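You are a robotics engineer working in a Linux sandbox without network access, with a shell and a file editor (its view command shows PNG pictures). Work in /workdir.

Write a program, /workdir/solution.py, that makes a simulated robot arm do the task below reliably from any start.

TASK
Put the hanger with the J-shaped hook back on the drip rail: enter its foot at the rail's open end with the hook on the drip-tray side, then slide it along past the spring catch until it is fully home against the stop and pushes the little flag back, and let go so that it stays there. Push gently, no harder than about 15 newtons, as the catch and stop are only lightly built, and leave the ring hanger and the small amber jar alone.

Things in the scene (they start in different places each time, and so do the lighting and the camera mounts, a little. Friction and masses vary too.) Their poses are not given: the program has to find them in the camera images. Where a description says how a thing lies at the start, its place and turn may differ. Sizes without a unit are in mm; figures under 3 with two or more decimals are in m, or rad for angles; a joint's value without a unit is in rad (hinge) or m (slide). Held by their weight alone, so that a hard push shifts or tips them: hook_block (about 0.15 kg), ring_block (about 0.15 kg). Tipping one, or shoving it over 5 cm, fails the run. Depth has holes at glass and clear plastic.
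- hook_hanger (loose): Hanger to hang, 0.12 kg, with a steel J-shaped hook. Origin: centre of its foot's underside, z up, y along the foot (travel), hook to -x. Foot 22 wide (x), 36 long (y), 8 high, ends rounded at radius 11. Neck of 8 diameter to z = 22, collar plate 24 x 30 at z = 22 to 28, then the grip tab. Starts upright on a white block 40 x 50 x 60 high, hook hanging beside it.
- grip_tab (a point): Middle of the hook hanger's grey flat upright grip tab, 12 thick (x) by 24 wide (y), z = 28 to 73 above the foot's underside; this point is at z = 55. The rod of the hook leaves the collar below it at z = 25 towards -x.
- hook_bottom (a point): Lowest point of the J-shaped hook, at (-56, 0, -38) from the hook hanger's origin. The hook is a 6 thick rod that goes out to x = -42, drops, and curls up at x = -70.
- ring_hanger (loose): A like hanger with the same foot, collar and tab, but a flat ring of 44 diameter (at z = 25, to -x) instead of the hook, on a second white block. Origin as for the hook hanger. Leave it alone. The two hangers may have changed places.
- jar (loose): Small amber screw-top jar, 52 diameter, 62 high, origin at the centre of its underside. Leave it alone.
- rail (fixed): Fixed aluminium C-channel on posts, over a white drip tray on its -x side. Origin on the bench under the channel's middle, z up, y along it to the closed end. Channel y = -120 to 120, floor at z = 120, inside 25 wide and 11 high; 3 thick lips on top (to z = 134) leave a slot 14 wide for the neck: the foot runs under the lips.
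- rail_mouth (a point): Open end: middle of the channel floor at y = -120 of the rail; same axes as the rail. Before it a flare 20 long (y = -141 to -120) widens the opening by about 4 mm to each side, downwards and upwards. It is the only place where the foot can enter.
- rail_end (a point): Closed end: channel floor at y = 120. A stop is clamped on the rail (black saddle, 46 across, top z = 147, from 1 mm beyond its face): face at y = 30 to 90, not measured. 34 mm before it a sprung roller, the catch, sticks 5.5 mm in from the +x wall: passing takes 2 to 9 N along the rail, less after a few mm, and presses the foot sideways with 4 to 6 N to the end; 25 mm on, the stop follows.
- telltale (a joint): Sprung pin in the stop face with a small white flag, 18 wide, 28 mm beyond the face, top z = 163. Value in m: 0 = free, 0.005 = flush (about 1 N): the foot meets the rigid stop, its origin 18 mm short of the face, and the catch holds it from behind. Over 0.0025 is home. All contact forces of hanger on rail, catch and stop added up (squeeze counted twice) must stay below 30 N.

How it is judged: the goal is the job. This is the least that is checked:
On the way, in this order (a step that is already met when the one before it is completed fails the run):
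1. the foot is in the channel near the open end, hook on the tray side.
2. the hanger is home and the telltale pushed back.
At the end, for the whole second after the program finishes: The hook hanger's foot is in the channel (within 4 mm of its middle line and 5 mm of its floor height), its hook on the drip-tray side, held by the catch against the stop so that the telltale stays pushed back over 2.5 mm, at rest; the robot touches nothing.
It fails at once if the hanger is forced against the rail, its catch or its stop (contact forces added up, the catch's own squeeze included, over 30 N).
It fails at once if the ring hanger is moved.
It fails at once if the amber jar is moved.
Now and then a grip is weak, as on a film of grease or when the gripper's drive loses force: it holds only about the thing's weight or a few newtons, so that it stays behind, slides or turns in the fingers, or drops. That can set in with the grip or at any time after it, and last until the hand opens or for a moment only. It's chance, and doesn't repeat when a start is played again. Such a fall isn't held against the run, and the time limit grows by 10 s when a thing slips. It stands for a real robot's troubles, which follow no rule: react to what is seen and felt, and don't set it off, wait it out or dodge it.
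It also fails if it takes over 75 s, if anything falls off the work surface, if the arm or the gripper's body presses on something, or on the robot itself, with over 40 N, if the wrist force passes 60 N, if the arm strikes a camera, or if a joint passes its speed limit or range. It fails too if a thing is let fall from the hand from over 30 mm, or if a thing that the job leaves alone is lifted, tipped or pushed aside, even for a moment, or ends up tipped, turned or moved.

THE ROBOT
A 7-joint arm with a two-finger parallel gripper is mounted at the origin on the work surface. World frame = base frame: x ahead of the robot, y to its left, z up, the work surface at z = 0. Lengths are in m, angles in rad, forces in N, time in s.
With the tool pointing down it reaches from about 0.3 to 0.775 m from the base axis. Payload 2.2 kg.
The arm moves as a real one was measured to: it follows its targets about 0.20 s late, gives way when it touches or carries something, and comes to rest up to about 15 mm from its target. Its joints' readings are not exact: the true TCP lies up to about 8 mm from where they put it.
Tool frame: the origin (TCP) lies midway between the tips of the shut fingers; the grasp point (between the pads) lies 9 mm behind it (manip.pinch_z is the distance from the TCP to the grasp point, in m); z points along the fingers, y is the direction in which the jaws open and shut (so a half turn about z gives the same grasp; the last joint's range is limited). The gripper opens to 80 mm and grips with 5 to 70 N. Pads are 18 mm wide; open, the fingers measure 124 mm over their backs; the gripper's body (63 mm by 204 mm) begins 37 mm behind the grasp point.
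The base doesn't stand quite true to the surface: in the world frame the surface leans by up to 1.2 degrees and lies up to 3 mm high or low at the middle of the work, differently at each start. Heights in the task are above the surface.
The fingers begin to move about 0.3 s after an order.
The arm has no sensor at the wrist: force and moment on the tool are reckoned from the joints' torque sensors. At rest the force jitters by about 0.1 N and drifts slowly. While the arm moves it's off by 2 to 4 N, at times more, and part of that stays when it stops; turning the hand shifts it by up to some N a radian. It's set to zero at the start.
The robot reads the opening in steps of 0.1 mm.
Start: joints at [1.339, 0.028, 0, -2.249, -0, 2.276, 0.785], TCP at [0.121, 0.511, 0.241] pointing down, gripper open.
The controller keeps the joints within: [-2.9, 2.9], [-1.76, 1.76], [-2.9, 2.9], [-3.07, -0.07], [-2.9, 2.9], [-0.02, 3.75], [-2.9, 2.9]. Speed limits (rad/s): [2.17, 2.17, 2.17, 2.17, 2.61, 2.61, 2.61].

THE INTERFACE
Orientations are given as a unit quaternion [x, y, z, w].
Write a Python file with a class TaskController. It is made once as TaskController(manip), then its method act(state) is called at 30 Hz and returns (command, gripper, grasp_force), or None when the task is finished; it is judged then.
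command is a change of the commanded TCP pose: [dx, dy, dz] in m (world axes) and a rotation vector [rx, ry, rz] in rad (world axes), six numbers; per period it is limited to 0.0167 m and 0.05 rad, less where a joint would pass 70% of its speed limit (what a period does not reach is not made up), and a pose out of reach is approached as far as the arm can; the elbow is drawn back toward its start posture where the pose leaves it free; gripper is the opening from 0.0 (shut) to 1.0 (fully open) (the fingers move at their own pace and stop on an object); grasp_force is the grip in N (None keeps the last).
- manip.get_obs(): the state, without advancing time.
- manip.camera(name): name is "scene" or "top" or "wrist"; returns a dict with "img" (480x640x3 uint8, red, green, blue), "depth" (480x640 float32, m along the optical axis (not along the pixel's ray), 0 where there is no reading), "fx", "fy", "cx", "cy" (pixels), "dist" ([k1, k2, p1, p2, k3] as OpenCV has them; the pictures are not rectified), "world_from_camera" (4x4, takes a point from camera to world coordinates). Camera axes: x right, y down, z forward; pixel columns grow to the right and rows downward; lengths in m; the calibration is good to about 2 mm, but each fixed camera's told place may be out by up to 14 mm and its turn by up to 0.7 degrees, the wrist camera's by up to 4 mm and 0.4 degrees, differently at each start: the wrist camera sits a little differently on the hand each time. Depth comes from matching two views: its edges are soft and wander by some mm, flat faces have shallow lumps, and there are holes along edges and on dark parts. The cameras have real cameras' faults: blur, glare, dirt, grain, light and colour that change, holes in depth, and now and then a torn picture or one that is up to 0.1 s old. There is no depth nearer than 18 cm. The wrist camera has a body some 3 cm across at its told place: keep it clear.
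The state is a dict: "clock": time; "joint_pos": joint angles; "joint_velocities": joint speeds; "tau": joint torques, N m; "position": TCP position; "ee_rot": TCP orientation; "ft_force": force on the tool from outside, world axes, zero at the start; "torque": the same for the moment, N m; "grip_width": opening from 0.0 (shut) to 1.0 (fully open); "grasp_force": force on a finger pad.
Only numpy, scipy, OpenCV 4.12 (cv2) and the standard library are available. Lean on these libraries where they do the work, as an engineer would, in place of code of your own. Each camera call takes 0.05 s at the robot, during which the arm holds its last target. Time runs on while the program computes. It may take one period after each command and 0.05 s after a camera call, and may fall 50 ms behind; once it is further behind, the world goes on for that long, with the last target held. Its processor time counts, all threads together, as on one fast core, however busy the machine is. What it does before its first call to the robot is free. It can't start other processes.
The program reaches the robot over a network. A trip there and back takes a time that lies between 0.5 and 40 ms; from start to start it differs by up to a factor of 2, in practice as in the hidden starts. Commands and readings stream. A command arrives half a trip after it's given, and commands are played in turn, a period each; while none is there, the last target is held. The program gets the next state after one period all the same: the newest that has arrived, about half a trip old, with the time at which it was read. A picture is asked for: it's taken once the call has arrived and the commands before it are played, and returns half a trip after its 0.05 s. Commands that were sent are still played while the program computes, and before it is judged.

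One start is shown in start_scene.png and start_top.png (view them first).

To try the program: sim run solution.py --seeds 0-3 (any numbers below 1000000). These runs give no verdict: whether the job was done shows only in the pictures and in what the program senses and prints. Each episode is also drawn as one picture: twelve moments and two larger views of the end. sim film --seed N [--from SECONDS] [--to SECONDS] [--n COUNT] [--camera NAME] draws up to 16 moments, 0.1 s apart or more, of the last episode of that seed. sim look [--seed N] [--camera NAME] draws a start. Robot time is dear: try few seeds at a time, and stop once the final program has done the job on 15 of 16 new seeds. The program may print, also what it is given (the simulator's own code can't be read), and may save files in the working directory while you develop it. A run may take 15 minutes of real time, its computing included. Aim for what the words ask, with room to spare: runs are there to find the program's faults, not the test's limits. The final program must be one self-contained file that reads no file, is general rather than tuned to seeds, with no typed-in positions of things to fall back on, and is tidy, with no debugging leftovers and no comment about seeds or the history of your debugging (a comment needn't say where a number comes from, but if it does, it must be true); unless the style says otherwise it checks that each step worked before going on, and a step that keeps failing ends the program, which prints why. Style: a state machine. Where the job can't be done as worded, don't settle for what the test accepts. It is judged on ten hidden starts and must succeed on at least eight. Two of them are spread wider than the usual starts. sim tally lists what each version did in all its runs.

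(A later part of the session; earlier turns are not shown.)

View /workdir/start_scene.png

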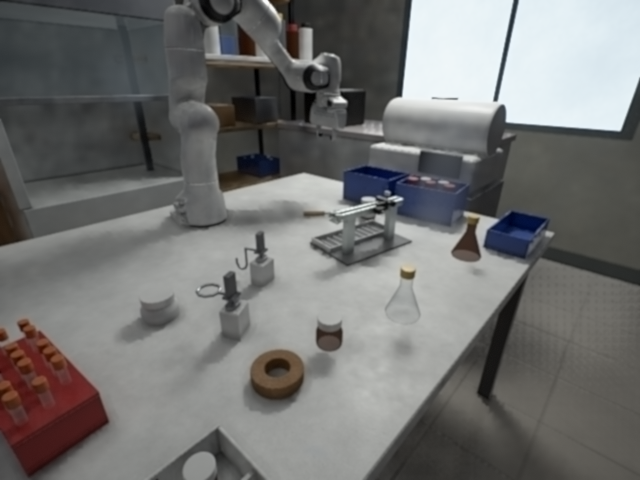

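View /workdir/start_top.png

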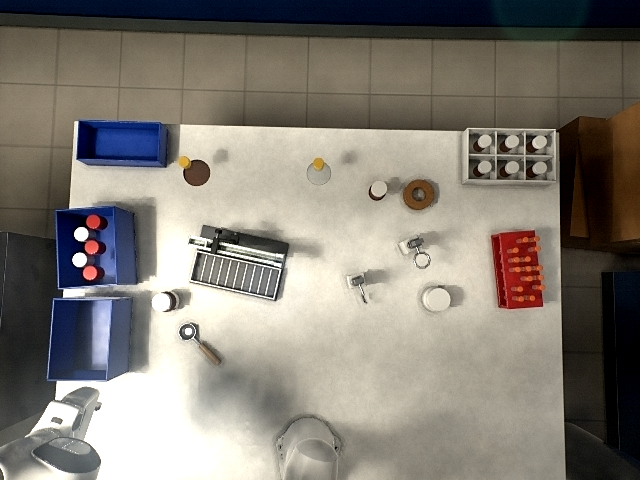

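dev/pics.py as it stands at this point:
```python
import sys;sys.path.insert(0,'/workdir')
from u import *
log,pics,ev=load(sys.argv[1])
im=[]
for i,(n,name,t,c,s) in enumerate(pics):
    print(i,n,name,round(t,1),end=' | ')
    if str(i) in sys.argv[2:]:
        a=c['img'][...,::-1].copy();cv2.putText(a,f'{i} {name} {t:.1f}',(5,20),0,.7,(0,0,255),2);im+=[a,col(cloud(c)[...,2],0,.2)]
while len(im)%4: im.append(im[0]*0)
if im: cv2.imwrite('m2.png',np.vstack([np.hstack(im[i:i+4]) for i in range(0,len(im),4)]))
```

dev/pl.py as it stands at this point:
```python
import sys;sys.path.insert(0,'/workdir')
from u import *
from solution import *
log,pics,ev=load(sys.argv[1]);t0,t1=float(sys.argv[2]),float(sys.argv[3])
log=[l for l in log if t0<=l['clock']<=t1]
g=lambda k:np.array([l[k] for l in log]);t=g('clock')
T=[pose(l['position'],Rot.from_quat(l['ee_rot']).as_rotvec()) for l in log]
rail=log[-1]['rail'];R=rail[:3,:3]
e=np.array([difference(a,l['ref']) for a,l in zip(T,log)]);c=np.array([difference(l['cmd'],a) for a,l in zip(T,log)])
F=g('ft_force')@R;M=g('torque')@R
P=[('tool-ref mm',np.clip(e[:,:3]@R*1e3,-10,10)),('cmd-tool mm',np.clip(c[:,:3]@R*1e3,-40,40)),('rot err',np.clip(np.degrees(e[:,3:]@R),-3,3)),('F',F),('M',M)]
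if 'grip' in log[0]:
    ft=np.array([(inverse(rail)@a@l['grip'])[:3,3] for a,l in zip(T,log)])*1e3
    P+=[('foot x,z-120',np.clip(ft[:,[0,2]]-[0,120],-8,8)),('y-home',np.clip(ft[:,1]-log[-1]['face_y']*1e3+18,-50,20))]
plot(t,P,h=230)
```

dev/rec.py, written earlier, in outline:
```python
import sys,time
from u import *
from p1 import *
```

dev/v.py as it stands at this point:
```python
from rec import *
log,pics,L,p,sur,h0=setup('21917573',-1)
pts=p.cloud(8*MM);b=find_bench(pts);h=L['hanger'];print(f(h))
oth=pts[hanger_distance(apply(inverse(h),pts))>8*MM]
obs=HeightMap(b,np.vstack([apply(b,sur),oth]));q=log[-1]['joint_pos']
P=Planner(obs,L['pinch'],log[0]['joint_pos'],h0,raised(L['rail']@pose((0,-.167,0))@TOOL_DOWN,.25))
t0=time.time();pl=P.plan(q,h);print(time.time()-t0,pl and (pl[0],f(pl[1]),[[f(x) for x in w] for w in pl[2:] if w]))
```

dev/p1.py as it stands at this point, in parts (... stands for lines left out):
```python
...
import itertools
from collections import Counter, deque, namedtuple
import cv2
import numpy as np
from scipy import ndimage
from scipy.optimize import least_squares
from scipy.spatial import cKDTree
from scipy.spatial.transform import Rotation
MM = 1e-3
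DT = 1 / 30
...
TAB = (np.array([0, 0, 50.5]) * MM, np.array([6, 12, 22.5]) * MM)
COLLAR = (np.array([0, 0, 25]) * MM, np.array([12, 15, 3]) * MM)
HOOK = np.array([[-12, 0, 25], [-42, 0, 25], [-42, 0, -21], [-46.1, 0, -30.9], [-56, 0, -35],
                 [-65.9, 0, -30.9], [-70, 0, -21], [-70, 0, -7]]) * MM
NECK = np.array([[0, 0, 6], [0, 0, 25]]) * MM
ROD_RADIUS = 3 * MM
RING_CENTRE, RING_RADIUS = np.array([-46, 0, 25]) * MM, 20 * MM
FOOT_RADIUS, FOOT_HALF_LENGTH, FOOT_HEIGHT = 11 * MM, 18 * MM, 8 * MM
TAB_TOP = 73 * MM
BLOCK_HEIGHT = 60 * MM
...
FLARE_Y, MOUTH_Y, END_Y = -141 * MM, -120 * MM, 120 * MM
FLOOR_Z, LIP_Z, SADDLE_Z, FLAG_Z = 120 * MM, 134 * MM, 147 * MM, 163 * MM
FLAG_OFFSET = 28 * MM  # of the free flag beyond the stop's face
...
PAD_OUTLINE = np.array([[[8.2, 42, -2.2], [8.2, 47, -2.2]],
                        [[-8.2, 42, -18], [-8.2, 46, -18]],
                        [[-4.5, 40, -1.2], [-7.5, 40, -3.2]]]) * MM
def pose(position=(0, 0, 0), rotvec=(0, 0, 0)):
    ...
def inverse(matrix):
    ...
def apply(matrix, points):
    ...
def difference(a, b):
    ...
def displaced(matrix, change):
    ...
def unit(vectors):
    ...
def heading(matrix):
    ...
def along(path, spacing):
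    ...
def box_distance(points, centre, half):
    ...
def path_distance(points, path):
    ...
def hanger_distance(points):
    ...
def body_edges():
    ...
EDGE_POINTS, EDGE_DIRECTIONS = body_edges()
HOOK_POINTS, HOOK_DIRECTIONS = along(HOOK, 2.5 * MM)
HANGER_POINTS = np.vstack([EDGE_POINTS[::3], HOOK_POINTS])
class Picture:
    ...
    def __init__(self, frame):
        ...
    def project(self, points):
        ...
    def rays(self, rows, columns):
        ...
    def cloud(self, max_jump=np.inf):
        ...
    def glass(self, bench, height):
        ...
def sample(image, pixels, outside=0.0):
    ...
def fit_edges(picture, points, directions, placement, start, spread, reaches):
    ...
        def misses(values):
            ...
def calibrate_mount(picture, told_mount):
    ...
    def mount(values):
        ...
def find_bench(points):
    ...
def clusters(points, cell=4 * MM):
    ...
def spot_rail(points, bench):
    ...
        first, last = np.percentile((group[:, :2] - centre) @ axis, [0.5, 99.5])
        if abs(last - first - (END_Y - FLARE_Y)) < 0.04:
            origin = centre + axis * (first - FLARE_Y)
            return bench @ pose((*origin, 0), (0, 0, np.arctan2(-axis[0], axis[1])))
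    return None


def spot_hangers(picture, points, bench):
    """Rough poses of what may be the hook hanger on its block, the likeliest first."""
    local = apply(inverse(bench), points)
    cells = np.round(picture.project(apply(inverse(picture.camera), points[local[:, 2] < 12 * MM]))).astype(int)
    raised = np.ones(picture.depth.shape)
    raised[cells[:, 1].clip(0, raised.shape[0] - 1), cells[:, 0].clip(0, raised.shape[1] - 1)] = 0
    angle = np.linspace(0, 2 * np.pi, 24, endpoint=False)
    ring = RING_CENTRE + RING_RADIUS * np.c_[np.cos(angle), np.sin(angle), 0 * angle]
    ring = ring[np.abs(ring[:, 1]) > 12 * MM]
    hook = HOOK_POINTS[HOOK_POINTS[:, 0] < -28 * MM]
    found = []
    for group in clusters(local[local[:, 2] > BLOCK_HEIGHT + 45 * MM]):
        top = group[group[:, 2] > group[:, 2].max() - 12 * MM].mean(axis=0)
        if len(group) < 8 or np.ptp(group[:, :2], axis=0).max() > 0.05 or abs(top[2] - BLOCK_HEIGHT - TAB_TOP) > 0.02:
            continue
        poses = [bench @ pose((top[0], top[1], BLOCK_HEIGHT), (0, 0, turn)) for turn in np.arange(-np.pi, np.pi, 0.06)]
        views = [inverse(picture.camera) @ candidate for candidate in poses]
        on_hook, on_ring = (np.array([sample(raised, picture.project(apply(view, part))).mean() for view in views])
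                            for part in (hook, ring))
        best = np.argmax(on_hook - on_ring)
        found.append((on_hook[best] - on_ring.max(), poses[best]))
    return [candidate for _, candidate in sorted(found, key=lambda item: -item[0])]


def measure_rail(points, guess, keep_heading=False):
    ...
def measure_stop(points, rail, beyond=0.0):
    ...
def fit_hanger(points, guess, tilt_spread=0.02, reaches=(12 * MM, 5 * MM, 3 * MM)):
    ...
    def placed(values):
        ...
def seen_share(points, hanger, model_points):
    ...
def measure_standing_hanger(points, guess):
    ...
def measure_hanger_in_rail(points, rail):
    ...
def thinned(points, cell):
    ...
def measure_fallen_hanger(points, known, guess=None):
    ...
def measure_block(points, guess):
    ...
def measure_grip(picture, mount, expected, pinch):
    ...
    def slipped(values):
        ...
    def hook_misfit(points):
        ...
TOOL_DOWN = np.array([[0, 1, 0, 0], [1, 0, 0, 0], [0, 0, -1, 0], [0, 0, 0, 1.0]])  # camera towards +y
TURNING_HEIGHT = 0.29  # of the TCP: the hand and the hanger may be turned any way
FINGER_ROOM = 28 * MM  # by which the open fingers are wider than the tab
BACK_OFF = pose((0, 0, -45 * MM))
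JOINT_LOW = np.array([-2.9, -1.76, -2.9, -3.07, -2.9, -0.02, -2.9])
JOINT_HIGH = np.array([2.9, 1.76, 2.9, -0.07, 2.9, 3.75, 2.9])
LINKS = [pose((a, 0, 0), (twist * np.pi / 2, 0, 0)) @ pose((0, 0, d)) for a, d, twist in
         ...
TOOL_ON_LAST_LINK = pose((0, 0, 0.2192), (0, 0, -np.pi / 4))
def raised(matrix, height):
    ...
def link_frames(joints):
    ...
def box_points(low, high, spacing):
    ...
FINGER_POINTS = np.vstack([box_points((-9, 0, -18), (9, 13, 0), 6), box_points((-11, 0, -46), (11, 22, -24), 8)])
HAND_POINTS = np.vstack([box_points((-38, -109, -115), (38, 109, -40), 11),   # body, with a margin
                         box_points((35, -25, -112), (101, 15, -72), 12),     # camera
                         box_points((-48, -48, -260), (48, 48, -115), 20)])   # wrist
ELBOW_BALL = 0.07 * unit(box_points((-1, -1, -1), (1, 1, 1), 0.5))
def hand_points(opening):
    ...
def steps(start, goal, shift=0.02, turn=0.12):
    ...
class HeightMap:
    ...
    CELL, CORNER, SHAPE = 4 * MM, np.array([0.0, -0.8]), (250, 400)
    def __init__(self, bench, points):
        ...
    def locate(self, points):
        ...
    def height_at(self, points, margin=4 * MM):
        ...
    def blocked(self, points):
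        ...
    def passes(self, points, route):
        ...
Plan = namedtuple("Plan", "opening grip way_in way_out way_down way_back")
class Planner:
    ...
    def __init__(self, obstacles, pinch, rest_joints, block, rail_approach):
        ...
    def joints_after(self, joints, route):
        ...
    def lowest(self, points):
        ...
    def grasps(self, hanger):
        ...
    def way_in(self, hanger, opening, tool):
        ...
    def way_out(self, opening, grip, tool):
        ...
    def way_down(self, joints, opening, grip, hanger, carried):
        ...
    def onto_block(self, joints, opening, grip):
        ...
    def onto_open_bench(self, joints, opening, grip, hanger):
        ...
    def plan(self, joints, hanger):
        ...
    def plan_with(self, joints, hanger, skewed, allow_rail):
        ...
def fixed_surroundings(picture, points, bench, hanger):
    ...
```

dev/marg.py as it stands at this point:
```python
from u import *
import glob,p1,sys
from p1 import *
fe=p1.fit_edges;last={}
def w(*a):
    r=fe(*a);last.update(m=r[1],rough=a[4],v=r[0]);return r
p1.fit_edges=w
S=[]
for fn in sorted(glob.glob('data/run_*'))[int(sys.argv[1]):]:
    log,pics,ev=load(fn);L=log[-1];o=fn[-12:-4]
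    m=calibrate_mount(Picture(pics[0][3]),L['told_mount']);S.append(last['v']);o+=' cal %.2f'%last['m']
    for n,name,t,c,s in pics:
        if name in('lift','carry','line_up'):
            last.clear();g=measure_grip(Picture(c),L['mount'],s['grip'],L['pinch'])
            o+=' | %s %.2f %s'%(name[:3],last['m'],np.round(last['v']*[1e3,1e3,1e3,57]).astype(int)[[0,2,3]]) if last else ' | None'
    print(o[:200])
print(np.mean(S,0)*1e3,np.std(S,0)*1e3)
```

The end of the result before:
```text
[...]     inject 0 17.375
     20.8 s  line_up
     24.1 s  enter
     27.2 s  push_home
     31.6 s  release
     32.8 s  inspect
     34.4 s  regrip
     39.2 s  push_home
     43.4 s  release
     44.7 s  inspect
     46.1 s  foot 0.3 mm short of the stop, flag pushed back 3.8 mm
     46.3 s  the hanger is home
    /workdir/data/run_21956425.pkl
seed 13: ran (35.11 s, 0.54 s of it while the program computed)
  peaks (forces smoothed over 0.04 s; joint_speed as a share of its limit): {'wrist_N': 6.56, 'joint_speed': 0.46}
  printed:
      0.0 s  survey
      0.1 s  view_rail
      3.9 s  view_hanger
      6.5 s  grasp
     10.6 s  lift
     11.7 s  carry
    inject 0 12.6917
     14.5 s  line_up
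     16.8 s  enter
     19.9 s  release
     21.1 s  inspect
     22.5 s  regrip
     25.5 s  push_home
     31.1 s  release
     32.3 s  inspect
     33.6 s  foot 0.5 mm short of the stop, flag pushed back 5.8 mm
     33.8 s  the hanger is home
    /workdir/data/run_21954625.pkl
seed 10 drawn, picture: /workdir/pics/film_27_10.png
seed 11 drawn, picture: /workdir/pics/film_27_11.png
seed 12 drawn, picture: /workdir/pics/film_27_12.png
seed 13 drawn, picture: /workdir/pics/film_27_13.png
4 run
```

```bash
cd /workdir; python3 dev/pics.py data/run_21956425.pkl 1 3 6 9 ; python3 dev/pl.py data/run_21956425.pkl 24 44; cat > dev/v.py <<'E'
from rec import *
import p1,glob
src=open('dev/p1.py').read().replace("return [candidate for _, candidate in sorted(found, key=lambda item: -item[0])]","return sorted(found,key=lambda i:-i[0])");ns={};exec(src,ns)
for fn in sorted(glob.glob('data/run_*')):
    log,pics,ev=load(fn);top=Picture(pics[1][3]);points=top.cloud();radius = np.hypot(points[:, 0], points[:, 1])
    points = points[(radius > 0.25) & (radius < 0.85) & (points[:, 0] > 0.15) & (points[:, 2] > -0.05)];tb=find_bench(points)
    print(fn[-12:],[(round(s,2),*f(h)[[0,1,5]].round().astype(int).tolist()) for s,h in ns['spot_hangers'](top,points,tb)],f([l for l in log if l['name']=='grasp'][0]['hanger'])[[0,1,5]])
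log,pics,ev=load('data/run_21956425.pkl');v=np.array([l['joint_velocities'] for l in log])/[2.17,2.17,2.17,2.17,2.61,2.61,2.61]
i,j=np.unravel_index(np.argmax(abs(v)),v.shape);print(log[i]['clock'],log[i]['name'],j,v[i],log[i]['joint_pos'])
E
python3 dev/v.py | sed 's/np.float64//g'
```

View /workdir/m2.png

View /workdir/m.png

```text
0 wrist survey 0.1 | 1 top survey 0.1 | 2 wrist view_rail 2.6 | 3 wrist view_hanger 5.5 | 4 wrist view_hanger 5.7 | 5 wrist view_hanger 5.8 | 6 wrist view_hanger 9.3 | 7 wrist lift 16.3 | 8 wrist carry 20.6 | 9 wrist line_up 22.3 | 10 wrist inspect 34.1 | 11 wrist inspect 46.1 | 21841286.pkl [((0.49), 549, -170, 2), ((0.0), 759, 377, -180), ((-0.4), 604, -298, -8)] [ 546.8 -177.3    3.3]
21846463.pkl [((0.33), 625, -252, 12), ((-0.01), 817, 67, -111), ((-0.07), 426, -172, 23), ((-0.44), 747, 398, 9)] [ 642.3 -278.2   13.8]
21877569.pkl [((0.5), 564, -255, 19), ((0.0), 772, 349, -180), ((-0.25), 604, -336, 40), ((-0.52), 802, 45, 64)] [ 570.5 -253.6   17.4]
21877983.pkl [((0.48), 651, -218, 6), ((-0.01), 822, 21, 116), ((-0.15), 511, -197, 40)] [ 649.3 -228.7    3.6]
21878352.pkl [((0.51), 416, -269, -36), ((0.0), 615, 585, 33), ((-0.33), 646, -313, 6), ((-0.48), 797, -4, -29)] [ 424.9 -277.   -33.1]
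21878485.pkl [((0.57), 555, -159, 40), ((-0.04), 609, 587, 33), ((-0.5), 605, -328, 116)] [ 572.8 -168.6   38.8]
21886331.pkl [((0.59), 473, -249, 19), ((-0.05), 437, -150, 2), ((-0.15), 828, 50, 102), ((-0.43), 756, 330, -12)] [ 478.  -251.9   20.5]
21886857.pkl [((0.46), 519, -194, -22), ((-0.3), 639, -258, -25), ((-0.47), 771, 322, -18)] [ 513.1 -208.4  -21.4]
21887170.pkl [((0.38), 419, -291, -32), ((-0.06), 615, 583, 37), ((-0.24), 631, -366, -8), ((-0.58), 780, 327, 2)] [ 426.  -293.6  -34.4]
21887200.pkl [((0.46), 566, -319, 16), ((0.06), 776, 12, 171), ((0.0), 757, 379, 180), ((-0.07), 467, -216, -49)] [ 571.5 -323.3   12.7]
21917573.pkl [((0.38), 419, -291, -32), ((-0.06), 615, 583, 37), ((-0.24), 631, -366, -8), ((-0.58), 780, 327, 2)] [ 426.4 -293.6  -34.4]
21926335.pkl [((0.46), 519, -194, -22), ((-0.3), 639, -258, -25), ((-0.47), 771, 322, -18)] [ 512.9 -208.5  -21.6]
21927657.pkl [((0.46), 566, -319, 16), ((0.06), 776, 12, 171), ((0.0), 757, 379, 180), ((-0.07), 467, -216, -49)] [ 571.5 -323.2   13. ]
21928177.pkl [((0.59), 473, -249, 19), ((-0.05), 437, -150, 2), ((-0.15), 828, 50, 102), ((-0.43), 756, 330, -12)] [ 477.9 -252.2   20.1]
21952961.pkl [((0.54), 565, -270, 12), ((-0.27), 583, -358, 44)] [ 585.4 -276.5   16.4]
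21953187.pkl [((0.59), 529, -98, 6), ((-0.01), 617, 583, 26), ((-0.19), 634, -327, 54), ((-0.43), 759, 336, -8)] [ 538.7 -100.7   10.3]
21954625.pkl [((0.57), 516, -155, 12), ((0.01), 773, 17, -32), ((-0.45), 629, -326, -15)] [ 511.7 -168.9   10.4]
21956425.pkl [((0.12), 434, -178, -15), ((0.11), 535, -412, 102), ((-0.01), 610, 590, 30)] [ 541.6 -431.8   28.4]
8.3167 view_hanger 2 [-0.6208  0.1437  0.6886  0.1035 -0.3256 -0.0684 -0.0139] [-0.9051  0.4135  0.3142 -1.7698 -0.1407  2.1553 -2.8705]
```

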